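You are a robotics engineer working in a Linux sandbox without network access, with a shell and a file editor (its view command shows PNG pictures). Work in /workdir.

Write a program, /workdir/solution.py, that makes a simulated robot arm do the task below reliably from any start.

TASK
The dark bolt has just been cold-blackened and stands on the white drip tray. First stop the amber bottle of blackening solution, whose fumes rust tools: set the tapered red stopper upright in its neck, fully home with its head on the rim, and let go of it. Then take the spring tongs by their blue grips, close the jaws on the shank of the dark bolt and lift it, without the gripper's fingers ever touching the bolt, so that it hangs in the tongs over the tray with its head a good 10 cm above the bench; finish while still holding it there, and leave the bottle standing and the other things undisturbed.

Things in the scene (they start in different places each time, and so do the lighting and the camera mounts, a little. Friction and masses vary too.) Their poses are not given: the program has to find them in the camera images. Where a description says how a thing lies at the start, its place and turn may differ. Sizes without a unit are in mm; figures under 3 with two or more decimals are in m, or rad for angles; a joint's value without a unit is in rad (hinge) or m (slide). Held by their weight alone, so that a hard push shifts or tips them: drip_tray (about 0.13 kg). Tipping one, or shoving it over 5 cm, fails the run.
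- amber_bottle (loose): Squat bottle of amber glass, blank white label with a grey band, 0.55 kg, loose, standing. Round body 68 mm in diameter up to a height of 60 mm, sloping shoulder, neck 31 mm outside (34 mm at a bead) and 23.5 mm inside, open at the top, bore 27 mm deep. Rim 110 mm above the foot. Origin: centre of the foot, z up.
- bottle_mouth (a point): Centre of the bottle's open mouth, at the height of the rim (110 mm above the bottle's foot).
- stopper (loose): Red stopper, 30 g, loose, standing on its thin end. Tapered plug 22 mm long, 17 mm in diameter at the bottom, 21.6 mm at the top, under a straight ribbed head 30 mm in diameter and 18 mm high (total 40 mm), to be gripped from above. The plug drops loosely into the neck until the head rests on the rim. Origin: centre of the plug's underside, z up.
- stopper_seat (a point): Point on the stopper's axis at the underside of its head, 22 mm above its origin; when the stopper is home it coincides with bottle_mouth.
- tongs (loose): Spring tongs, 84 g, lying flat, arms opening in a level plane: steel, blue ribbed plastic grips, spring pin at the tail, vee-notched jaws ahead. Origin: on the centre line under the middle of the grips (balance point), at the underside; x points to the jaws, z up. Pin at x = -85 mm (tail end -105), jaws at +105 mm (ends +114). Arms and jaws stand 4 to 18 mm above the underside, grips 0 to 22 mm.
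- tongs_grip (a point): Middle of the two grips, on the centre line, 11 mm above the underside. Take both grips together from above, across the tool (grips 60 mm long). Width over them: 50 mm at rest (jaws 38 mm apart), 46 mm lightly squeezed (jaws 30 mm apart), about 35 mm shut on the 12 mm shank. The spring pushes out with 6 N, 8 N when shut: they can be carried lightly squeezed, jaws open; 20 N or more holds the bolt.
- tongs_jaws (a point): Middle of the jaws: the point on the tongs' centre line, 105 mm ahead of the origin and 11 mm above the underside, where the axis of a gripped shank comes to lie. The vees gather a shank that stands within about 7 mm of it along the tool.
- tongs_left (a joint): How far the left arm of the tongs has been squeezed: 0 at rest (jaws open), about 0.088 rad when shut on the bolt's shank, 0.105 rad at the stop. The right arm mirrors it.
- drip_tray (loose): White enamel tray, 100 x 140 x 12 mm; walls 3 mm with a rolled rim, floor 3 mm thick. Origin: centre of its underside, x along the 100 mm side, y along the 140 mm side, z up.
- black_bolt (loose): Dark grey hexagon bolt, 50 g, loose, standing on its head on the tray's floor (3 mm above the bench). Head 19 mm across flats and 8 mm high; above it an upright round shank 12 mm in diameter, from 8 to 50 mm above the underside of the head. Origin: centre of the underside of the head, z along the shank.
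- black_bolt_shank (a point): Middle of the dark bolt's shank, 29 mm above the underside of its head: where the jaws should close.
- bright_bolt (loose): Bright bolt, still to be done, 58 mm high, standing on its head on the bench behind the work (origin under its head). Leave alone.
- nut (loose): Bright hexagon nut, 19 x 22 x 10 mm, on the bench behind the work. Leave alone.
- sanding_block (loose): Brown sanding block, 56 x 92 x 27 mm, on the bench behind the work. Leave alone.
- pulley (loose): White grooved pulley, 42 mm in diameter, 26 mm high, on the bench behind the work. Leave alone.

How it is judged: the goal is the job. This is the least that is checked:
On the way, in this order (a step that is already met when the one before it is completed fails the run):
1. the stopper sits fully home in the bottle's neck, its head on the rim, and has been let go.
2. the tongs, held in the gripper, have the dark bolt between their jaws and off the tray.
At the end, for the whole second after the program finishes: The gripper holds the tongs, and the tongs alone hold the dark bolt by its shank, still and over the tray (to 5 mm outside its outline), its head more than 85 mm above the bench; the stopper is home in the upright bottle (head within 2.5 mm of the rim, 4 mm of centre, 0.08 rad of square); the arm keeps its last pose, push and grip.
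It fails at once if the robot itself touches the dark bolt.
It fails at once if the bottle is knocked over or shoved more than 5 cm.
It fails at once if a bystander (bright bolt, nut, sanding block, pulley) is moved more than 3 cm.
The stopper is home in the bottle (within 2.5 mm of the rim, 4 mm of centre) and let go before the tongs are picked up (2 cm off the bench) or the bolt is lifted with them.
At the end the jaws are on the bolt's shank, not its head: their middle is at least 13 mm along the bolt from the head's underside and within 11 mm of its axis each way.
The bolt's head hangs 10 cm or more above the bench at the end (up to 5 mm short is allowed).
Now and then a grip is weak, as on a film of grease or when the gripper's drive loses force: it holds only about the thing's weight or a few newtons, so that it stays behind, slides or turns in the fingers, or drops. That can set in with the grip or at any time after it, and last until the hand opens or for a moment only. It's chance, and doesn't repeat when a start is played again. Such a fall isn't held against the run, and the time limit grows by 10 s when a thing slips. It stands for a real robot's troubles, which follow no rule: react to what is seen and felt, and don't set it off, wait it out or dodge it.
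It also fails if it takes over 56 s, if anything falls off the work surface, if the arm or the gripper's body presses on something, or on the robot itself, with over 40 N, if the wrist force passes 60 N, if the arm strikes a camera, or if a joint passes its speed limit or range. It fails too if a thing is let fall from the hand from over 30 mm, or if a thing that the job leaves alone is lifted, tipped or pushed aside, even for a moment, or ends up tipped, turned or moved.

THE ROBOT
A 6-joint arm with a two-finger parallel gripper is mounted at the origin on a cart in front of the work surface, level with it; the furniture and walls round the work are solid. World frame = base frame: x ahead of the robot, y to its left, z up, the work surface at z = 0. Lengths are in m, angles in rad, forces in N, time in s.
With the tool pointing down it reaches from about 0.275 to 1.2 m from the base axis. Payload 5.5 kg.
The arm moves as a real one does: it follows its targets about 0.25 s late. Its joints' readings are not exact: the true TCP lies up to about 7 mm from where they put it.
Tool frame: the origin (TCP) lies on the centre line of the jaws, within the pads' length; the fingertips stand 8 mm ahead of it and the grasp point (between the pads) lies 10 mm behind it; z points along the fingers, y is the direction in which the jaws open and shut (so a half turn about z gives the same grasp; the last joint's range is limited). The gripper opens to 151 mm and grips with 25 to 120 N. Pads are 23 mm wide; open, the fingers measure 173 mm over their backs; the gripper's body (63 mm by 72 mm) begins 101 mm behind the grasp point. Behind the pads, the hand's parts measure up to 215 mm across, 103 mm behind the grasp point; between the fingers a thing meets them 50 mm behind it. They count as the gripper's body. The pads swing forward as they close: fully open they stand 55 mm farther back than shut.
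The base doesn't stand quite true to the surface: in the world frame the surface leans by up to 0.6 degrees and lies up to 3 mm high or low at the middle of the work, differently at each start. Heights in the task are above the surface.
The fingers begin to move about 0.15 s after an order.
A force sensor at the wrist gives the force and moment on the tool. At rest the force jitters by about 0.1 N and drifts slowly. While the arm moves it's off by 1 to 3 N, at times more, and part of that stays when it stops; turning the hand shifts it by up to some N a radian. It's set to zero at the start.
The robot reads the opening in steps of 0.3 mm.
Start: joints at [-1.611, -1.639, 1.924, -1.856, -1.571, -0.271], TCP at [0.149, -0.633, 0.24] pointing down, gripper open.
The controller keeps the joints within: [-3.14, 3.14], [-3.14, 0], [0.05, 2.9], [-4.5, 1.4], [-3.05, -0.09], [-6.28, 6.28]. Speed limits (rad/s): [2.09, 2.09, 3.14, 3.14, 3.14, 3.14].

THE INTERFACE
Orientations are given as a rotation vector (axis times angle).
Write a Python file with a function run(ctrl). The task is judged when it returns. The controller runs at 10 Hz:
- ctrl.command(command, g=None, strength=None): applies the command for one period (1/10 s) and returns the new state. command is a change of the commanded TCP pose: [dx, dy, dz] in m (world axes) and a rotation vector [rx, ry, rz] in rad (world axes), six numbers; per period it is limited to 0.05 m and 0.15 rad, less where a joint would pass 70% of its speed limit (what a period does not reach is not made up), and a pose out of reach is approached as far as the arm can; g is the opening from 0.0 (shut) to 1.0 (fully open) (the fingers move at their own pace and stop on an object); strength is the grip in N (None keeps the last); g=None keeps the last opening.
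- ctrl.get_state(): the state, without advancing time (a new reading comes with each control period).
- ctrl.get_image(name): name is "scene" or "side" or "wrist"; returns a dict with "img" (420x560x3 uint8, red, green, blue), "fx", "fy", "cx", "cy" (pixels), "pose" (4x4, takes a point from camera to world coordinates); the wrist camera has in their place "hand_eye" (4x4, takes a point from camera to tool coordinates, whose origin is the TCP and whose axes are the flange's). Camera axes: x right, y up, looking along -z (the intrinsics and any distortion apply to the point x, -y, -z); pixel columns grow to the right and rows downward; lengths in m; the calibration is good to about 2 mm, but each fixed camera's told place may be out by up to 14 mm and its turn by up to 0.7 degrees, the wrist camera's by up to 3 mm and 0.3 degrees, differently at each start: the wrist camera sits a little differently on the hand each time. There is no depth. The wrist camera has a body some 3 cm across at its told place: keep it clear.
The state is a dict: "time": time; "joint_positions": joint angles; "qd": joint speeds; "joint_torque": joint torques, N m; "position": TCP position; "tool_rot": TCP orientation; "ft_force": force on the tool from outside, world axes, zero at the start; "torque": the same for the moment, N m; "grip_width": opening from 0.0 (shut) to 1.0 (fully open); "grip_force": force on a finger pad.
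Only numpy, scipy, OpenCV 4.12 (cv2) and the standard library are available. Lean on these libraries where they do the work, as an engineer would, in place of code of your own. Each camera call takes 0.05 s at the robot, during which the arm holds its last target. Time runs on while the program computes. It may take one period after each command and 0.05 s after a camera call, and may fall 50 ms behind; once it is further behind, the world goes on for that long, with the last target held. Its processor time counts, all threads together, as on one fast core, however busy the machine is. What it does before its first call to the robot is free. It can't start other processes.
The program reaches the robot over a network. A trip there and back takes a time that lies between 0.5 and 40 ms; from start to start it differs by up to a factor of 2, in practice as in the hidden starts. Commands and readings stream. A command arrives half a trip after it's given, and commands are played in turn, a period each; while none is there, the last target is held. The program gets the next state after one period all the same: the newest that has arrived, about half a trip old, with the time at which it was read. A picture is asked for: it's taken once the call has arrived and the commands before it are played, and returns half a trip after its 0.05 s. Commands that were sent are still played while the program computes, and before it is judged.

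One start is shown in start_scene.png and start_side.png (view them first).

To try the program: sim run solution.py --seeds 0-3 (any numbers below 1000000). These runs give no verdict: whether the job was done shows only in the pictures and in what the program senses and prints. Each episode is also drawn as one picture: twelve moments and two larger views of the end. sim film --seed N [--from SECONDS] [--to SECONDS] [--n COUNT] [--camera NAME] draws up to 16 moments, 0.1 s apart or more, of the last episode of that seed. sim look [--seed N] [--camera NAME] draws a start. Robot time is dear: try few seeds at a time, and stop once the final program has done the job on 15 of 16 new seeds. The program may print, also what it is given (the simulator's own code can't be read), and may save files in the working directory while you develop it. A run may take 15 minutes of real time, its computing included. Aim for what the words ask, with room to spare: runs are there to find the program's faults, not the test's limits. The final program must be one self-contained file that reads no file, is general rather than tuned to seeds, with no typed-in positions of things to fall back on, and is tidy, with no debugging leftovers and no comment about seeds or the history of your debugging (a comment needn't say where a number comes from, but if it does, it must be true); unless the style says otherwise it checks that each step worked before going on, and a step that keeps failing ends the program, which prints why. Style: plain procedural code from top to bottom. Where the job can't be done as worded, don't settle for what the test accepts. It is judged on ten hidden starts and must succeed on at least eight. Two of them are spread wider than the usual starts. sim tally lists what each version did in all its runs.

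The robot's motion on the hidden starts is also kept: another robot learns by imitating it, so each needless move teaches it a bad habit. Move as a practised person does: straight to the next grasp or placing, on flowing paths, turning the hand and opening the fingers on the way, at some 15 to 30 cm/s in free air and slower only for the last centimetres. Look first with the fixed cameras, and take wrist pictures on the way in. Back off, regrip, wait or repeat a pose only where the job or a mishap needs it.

View /workdir/start_scene.png

View /workdir/start_side.png

```bash
cd /workdir; ls -la; sim --help; sim run --help; sim look --help; sim film --help; nproc; python3 -c "import cv2,scipy,numpy;print(cv2.__version__,scipy.__version__,numpy.__version__)"; pip list 2>/dev/null
```

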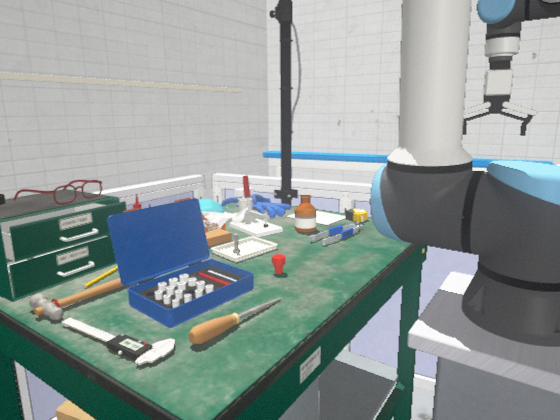

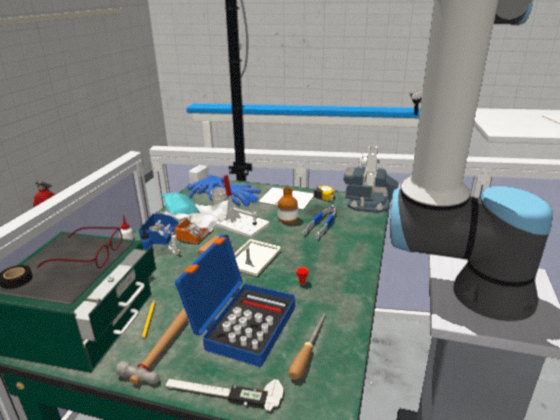

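```text
total 752
drwxr-xr-x  3 agent agent   4096 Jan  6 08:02 .
drwxr-xr-x 23 root  root    4096 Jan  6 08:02 ..
drwxr-xr-x  2 agent agent   4096 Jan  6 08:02 pics
-rw-r--r--  1 agent agent 368101 Jan  1  1970 start_scene.png
-rw-r--r--  1 agent agent 388386 Jan  1  1970 start_side.png
usage: sim [-h] {run,look,film,tally} ...

positional arguments:
  {run,look,film,tally}

options:
  -h, --help            show this help message and exit
usage: sim run [-h] [--seeds SEEDS] [--film] program

positional arguments:
  program

options:
  -h, --help     show this help message and exit
  --seeds SEEDS
  --film
usage: sim look [-h] [--seed SEED] [--camera CAMERA]

options:
  -h, --help       show this help message and exit
  --seed SEED
  --camera CAMERA
usage: sim film [-h] [--seed SEED] [--from START] [--to STOP] [--n N]
                [--camera CAMERA]

options:
  -h, --help       show this help message and exit
  --seed SEED
  --from START
  --to STOP
  --n N
  --camera CAMERA
4
4.12.0 1.16.1 2.3.5
```

```bash
cd /workdir; mkdir -p dev data; cat > dev/probe.py <<'E'
import numpy as np, cv2, pickle, time
def run(ctrl):
    s=ctrl.get_state(); print(s)
    out={}
    for n in ("scene","side","wrist"):
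        im=ctrl.get_image(n); out[n]=im
        print(n,{k:v for k,v in im.items() if k!='img'})
    print([a for a in dir(ctrl) if not a.startswith('_')])
    pickle.dump(out,open('/workdir/data/p_%d.pkl'%int(time.time()*1000),'wb'))
E
sim run dev/probe.py --seeds 0-1; ls data pics; for s in 2 3 4; do sim look --seed $s --camera side; done; sim look --seed 2 --camera wrist;  sim look --seed 2 --camera foo; sim tally
```

```text
seed 0: ran (1.48 s)
  peaks (forces smoothed over 0.04 s; joint_speed as a share of its limit): {'wrist_N': 0.04, 'joint_speed': 0.0}
  printed:
    {'time': 0.0, 'joint_positions': array([-1.61101369, -1.63870736,  1.92422589, -1.85629476, -1.57079996,
           -0.27103566]), 'qd': array([ 7.73584293e-04, -2.61118541e-04, -1.41966099e-03, -9.24631029e-04,
           -1.17313199e-03,  1.73489895e-05]), 'joint_torque': array([-1.45539864e-01, -4.02010238e+01, -4.71462295e+01, -4.54863722e+00,
           -3.90391122e-03,  9.80597481e-03]), 'position': array([ 0.14867741, -0.6327676 ,  0.23999756]), 'tool_rot': array([-2.46245877e+00,  1.95084921e+00,  2.32087044e-05]), 'ft_force': array([0., 0., 0.]), 'torque': array([-3.72108151e-05, -5.23568056e-04,  3.16711762e-04]), 'grip_force': 0.0, 'grip_width': 0.9990716180371354}
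    scene {'fx': 401.6654980416579, 'fy': 401.6654980416579, 'cx': 279.009437966249, 'cy': 203.2744378421827, 'pose': array([[-0.83516211,  0.10445727, -0.53999345, -0.01002711],
           [-0.54928888, -0.20845379,  0.80921489,  0.73998398],
           [-0.0280353 ,  0.97243802,  0.23146993,  0.33545217],
           [ 0.        ,  0.        ,  0.        ,  1.        ]])}
    side {'fx': 442.66427906589803, 'fy': 442.66427906589803, 'cx': 277.3278701375506, 'cy': 209.98433530007833, 'pose': array([[-0.96124701,  0.11944814, -0.24846796,  0.2570138 ],
           [-0.27552406, -0.44736293,  0.85085422,  1.01408512],
           [-0.0095224 ,  0.88633998,  0.46293711,  0.70018247],
           [ 0.        ,  0.        ,  0.        ,  1.        ]])}
    wrist {'fx': 428.76460388850495, 'fy': 428.76460388850495, 'cx': 275.83893301784127, 'cy': 204.97237956199362, 'hand_eye': array([[ 7.81003625e-04,  9.50912510e-01,  3.09458863e-01,
             8.35325175e-02],
           [ 9.99998364e-01, -2.37747331e-04, -1.79321229e-03,
            -1.08533313e-02],
           [-1.63161498e-03,  3.09459757e-01, -9.50911140e-01,
            -2.15407158e-01],
           [ 0.00000000e+00,  0.00000000e+00,  0.00000000e+00,
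             1.00000000e+00]])}
    ['MotionError', 'command', 'get_image', 'get_state']
seed 1: ran (1.5 s)
  peaks (forces smoothed over 0.04 s; joint_speed as a share of its limit): {'wrist_N': 0.04, 'joint_speed': 0.0}
  printed:
    {'time': 0.0, 'joint_positions': array([-1.61099717, -1.63869228,  1.92420285, -1.85631121, -1.57079529,
           -0.27099189]), 'qd': array([-0.00025008,  0.00021371, -0.00055077, -0.00075997,  0.0014334 ,
            0.00119336]), 'joint_torque': array([ 4.01373278e-01, -4.07633090e+01, -4.70299392e+01, -4.52484674e+00,
            4.80231927e-02,  2.29350305e-02]), 'position': array([ 0.14868889, -0.63278527,  0.24000548]), 'tool_rot': array([ 2.46244098e+00, -1.95088973e+00,  5.29693523e-06]), 'ft_force': array([0., 0., 0.]), 'torque': array([0.00606845, 0.0040454 , 0.00228666]), 'grip_force': 0.0, 'grip_width': 0.9990716180371354}
    scene {'fx': 401.6654980416579, 'fy': 401.6654980416579, 'cx': 279.009437966249, 'cy': 203.2744378421827, 'pose': array([[-8.14009665e-01,  1.35464996e-01, -5.64834046e-01,
             1.22367726e-02],
           [-5.80851150e-01, -1.90601777e-01,  7.91380379e-01,
             7.62736781e-01],
           [-4.54033461e-04,  9.72275783e-01,  2.33836687e-01,
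             3.27197825e-01],
           [ 0.00000000e+00,  0.00000000e+00,  0.00000000e+00,
             1.00000000e+00]])}
    side {'fx': 442.66427906589803, 'fy': 442.66427906589803, 'cx': 277.3278701375506, 'cy': 209.98433530007833, 'pose': array([[-0.96662518,  0.12474203, -0.22377485,  0.28063398],
           [-0.25615646, -0.45547961,  0.85259732,  1.02251764],
           [ 0.00442984,  0.88146341,  0.47223154,  0.71724886],
           [ 0.        ,  0.        ,  0.        ,  1.        ]])}
    wrist {'fx': 428.76460388850495, 'fy': 428.76460388850495, 'cx': 275.83893301784127, 'cy': 204.97237956199362, 'hand_eye': array([[ 7.81003625e-04,  9.50912510e-01,  3.09458863e-01,
             8.35323849e-02],
           [ 9.99998364e-01, -2.37747331e-04, -1.79321229e-03,
            -1.08526818e-02],
           [-1.63161498e-03,  3.09459757e-01, -9.50911140e-01,
            -2.15406141e-01],
           [ 0.00000000e+00,  0.00000000e+00,  0.00000000e+00,
             1.00000000e+00]])}
    ['MotionError', 'command', 'get_image', 'get_state']
2 run
data:
p_1799222610131.pkl
p_1799222610146.pkl

pics:
picture: /workdir/pics/look_1.png
picture: /workdir/pics/look_2.png
picture: /workdir/pics/look_3.png
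picture: /workdir/pics/look_4.png
version 1, dev/probe.py: 2 runs, on seeds 0-1; peak wrist force 0 N, highest fall 0 mm, largest shift of a thing to be left alone 0 mm
The program as it stands hasn't run.
refused: cameras: scene, side, wrist
```

```bash
cd /workdir; ls pics; python3 -c "
import pickle,glob,cv2,numpy as np
f=sorted(glob.glob('data/p_*'))
rows=[]
for p in f:
    d=pickle.load(open(p,'rb'))
    rows.append(np.hstack([d[n]['img'][...,::-1] for n in d]))
cv2.imwrite('data/a.png',np.vstack(rows))
ims=[cv2.imread('pics/look_%d.png'%i) for i in (1,2,3,4)]
print([i.shape for i in ims])
cv2.imwrite('data/b.png',np.vstack([np.hstack(ims[:2]),np.hstack(ims[2:])]))
"
```

View /workdir/data/a.png

View /workdir/data/b.png

```text
look_1.png
look_2.png
look_3.png
look_4.png
[(420, 560, 3), (420, 560, 3), (420, 560, 3), (420, 560, 3)]
```

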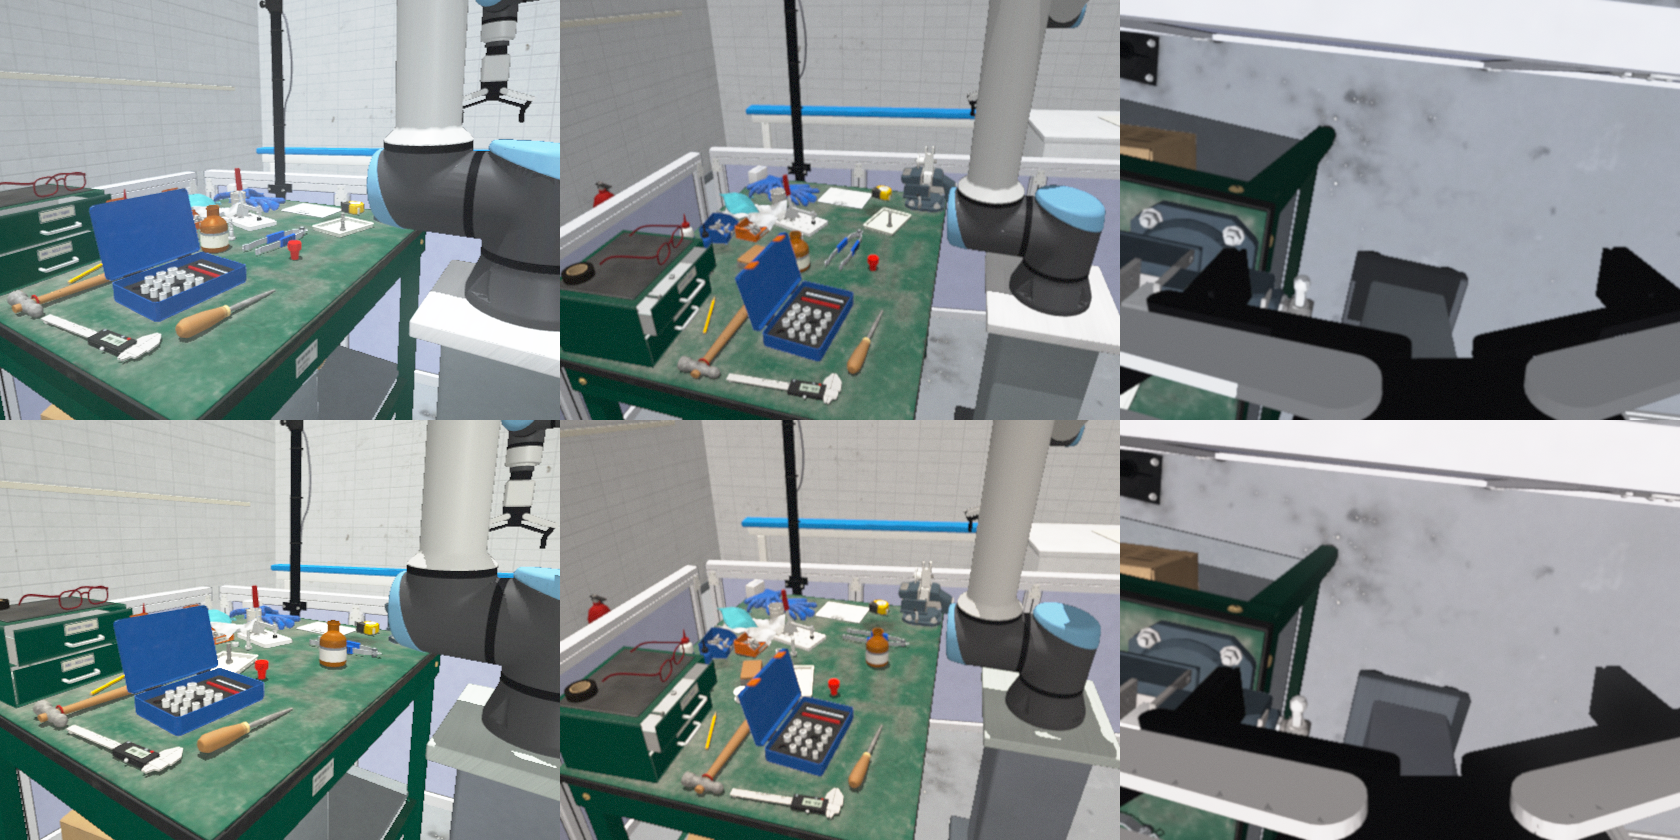

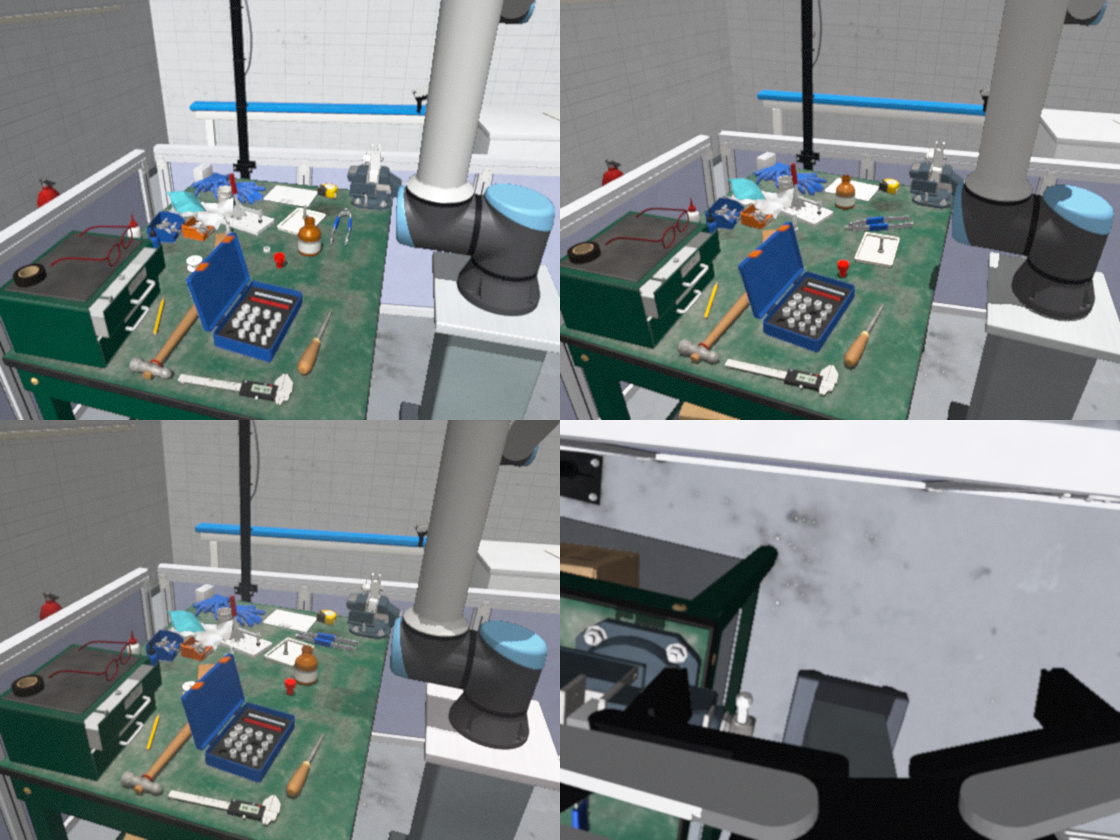

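```bash
cd /workdir; cat > dev/rec.py <<'E'
import pickle, time, numpy as np
class Rec:
    def __init__(s,c): s.c=c; s.log=[]; s.MotionError=c.MotionError
    def command(s,cmd,g=None,strength=None):
        r=s.c.command(cmd,g=g,strength=strength); s.log.append(('cmd',np.array(cmd),g,strength,r)); return r
    def get_state(s):
        r=s.c.get_state(); s.log.append(('state',r)); return r
    def get_image(s,n):
        r=s.c.get_image(n); s.log.append(('img',n,r)); return r
    def save(s,tag):
        f='/workdir/data/%s_%d.pkl'%(tag,int(time.time()*1000)%10**9); pickle.dump(s.log,open(f,'wb')); print('saved',f)
E
cat > /tmp/m.py <<'E'
import pickle,glob,numpy as np
def bp(c,u,v,z=0):
    T=c['pose'];d=T[:3,:3]@np.array([(u-c['cx'])/c['fx'],-(v-c['cy'])/c['fy'],-1]);return (T[:3,3]+d*(z-T[2,3])/d[2]).round(3)
d=pickle.load(open(sorted(glob.glob('data/p_*'))[0],'rb'))
c=d['side']
for n,u,v in [('stop',313,270),('bottle',238,270),('tray',328,222),('tongs',288,248),('pole',240,178),('vice',365,210),('box',245,355),('box',290,295),('paper',285,200),('clamp',235,225)]: print(n,bp(c,u,v))
E
python3 /tmp/m.py
cat dev/rec.py > dev/survey.py; cat >> dev/survey.py <<'E'
from scipy.spatial.transform import Rotation as R
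def down(yaw): return R.from_euler('z',yaw)*R.from_euler('x',np.pi)
def run(c0):
    c=Rec(c0); s=c.get_state()
    for n in ('scene','side'): c.get_image(n)
    P=[s['position'].copy(),R.from_rotvec(s['tool_rot'])]
    def go(p,yaw,T,g=None,pic=3):
        p0,r0=P; rv=(down(yaw)*r0.inv()).as_rotvec(); n=int(T*10); a0=0
        for i in range(1,n+1):
            t=i/n; a=t*t*(3-2*t)
            c.command(np.r_[(np.array(p)-p0)*(a-a0),rv*(a-a0)],g=g); a0=a
            if i%pic==0: c.get_image('wrist'); c.get_state()
        P[:]=[np.array(p),down(yaw)]
        for i in range(6): s=c.command(np.zeros(6))
        c.get_image('wrist'); c.get_state()
        print(s['time'],s['position'],s['grip_width'],s['ft_force'])
    go([.43,-.25,.32],-1.0,2.2,g=0.4)
    go([.45,-.05,.25],-0.5,1.5)
    go([.45,-.15,.16],0.5,1.5,g=0.0)
    c.save('s')
E
sim run dev/survey.py --seeds 0-2
```

```text
stop [0.443 0.04  0.   ]
bottle [0.639 0.093 0.   ]
tray [ 0.451 -0.234  0.   ]
tongs [ 0.536 -0.049  0.   ]
pole [ 0.852 -0.498  0.   ]
vice [ 0.345 -0.35   0.   ]
box [0.517 0.378 0.   ]
box [0.476 0.16  0.   ]
paper [ 0.628 -0.354  0.   ]
clamp [ 0.736 -0.137  0.   ]
seed 0: ran (9.68 s)
  peaks (forces smoothed over 0.04 s; joint_speed as a share of its limit): {'wrist_N': 1.24, 'joint_speed': 0.34}
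  printed:
    3.3667 [ 0.42990955 -0.25014962  0.31997022] 0.39962864721485414 [-0.20370586 -0.23837205 -0.20398357]
    5.85 [ 0.44998677 -0.05015244  0.25005189] 0.39962864721485414 [-0.51943204 -0.15839399 -0.29704173]
    8.325 [ 0.4500168  -0.14995332  0.16006948] -0.0 [-0.73670789 -0.61435427  0.19110687]
    saved /workdir/data/s_222714816.pkl
seed 1: ran (9.76 s)
  peaks (forces smoothed over 0.04 s; joint_speed as a share of its limit): {'wrist_N': 1.36, 'joint_speed': 0.33}
  printed:
    3.3917 [ 0.4298942  -0.25015685  0.31999144] 0.39962864721485414 [0.07362888 0.3439264  0.05162588]
    5.8917 [ 0.44999034 -0.05012779  0.25004327] 0.39962864721485414 [-0.12552803  0.3190837   0.04363987]
    8.3833 [ 0.45000018 -0.1499104   0.16007035] 0.0 [0.18153965 0.82479194 0.50793185]
    saved /workdir/data/s_222715040.pkl
seed 2: ran (9.7 s)
  peaks (forces smoothed over 0.04 s; joint_speed as a share of its limit): {'wrist_N': 1.37, 'joint_speed': 0.34}
  printed:
    3.3667 [ 0.42988535 -0.25017967  0.31997286] 0.39962864721485414 [ 0.30112536 -0.44599533  0.17432673]
    5.85 [ 0.4499806  -0.05014807  0.25007182] 0.39962864721485414 [-0.21111637 -0.40880699  0.38894973]
    8.3333 [ 0.44998814 -0.14993174  0.16007293] 0.0 [-0.1357771   0.0444743   0.12484407]
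    saved /workdir/data/s_222722560.pkl
seed 0 drawn, picture: /workdir/pics/film_5_0.png
seed 1 drawn, picture: /workdir/pics/film_5_1.png
seed 2 drawn, picture: /workdir/pics/film_5_2.png
3 run
```

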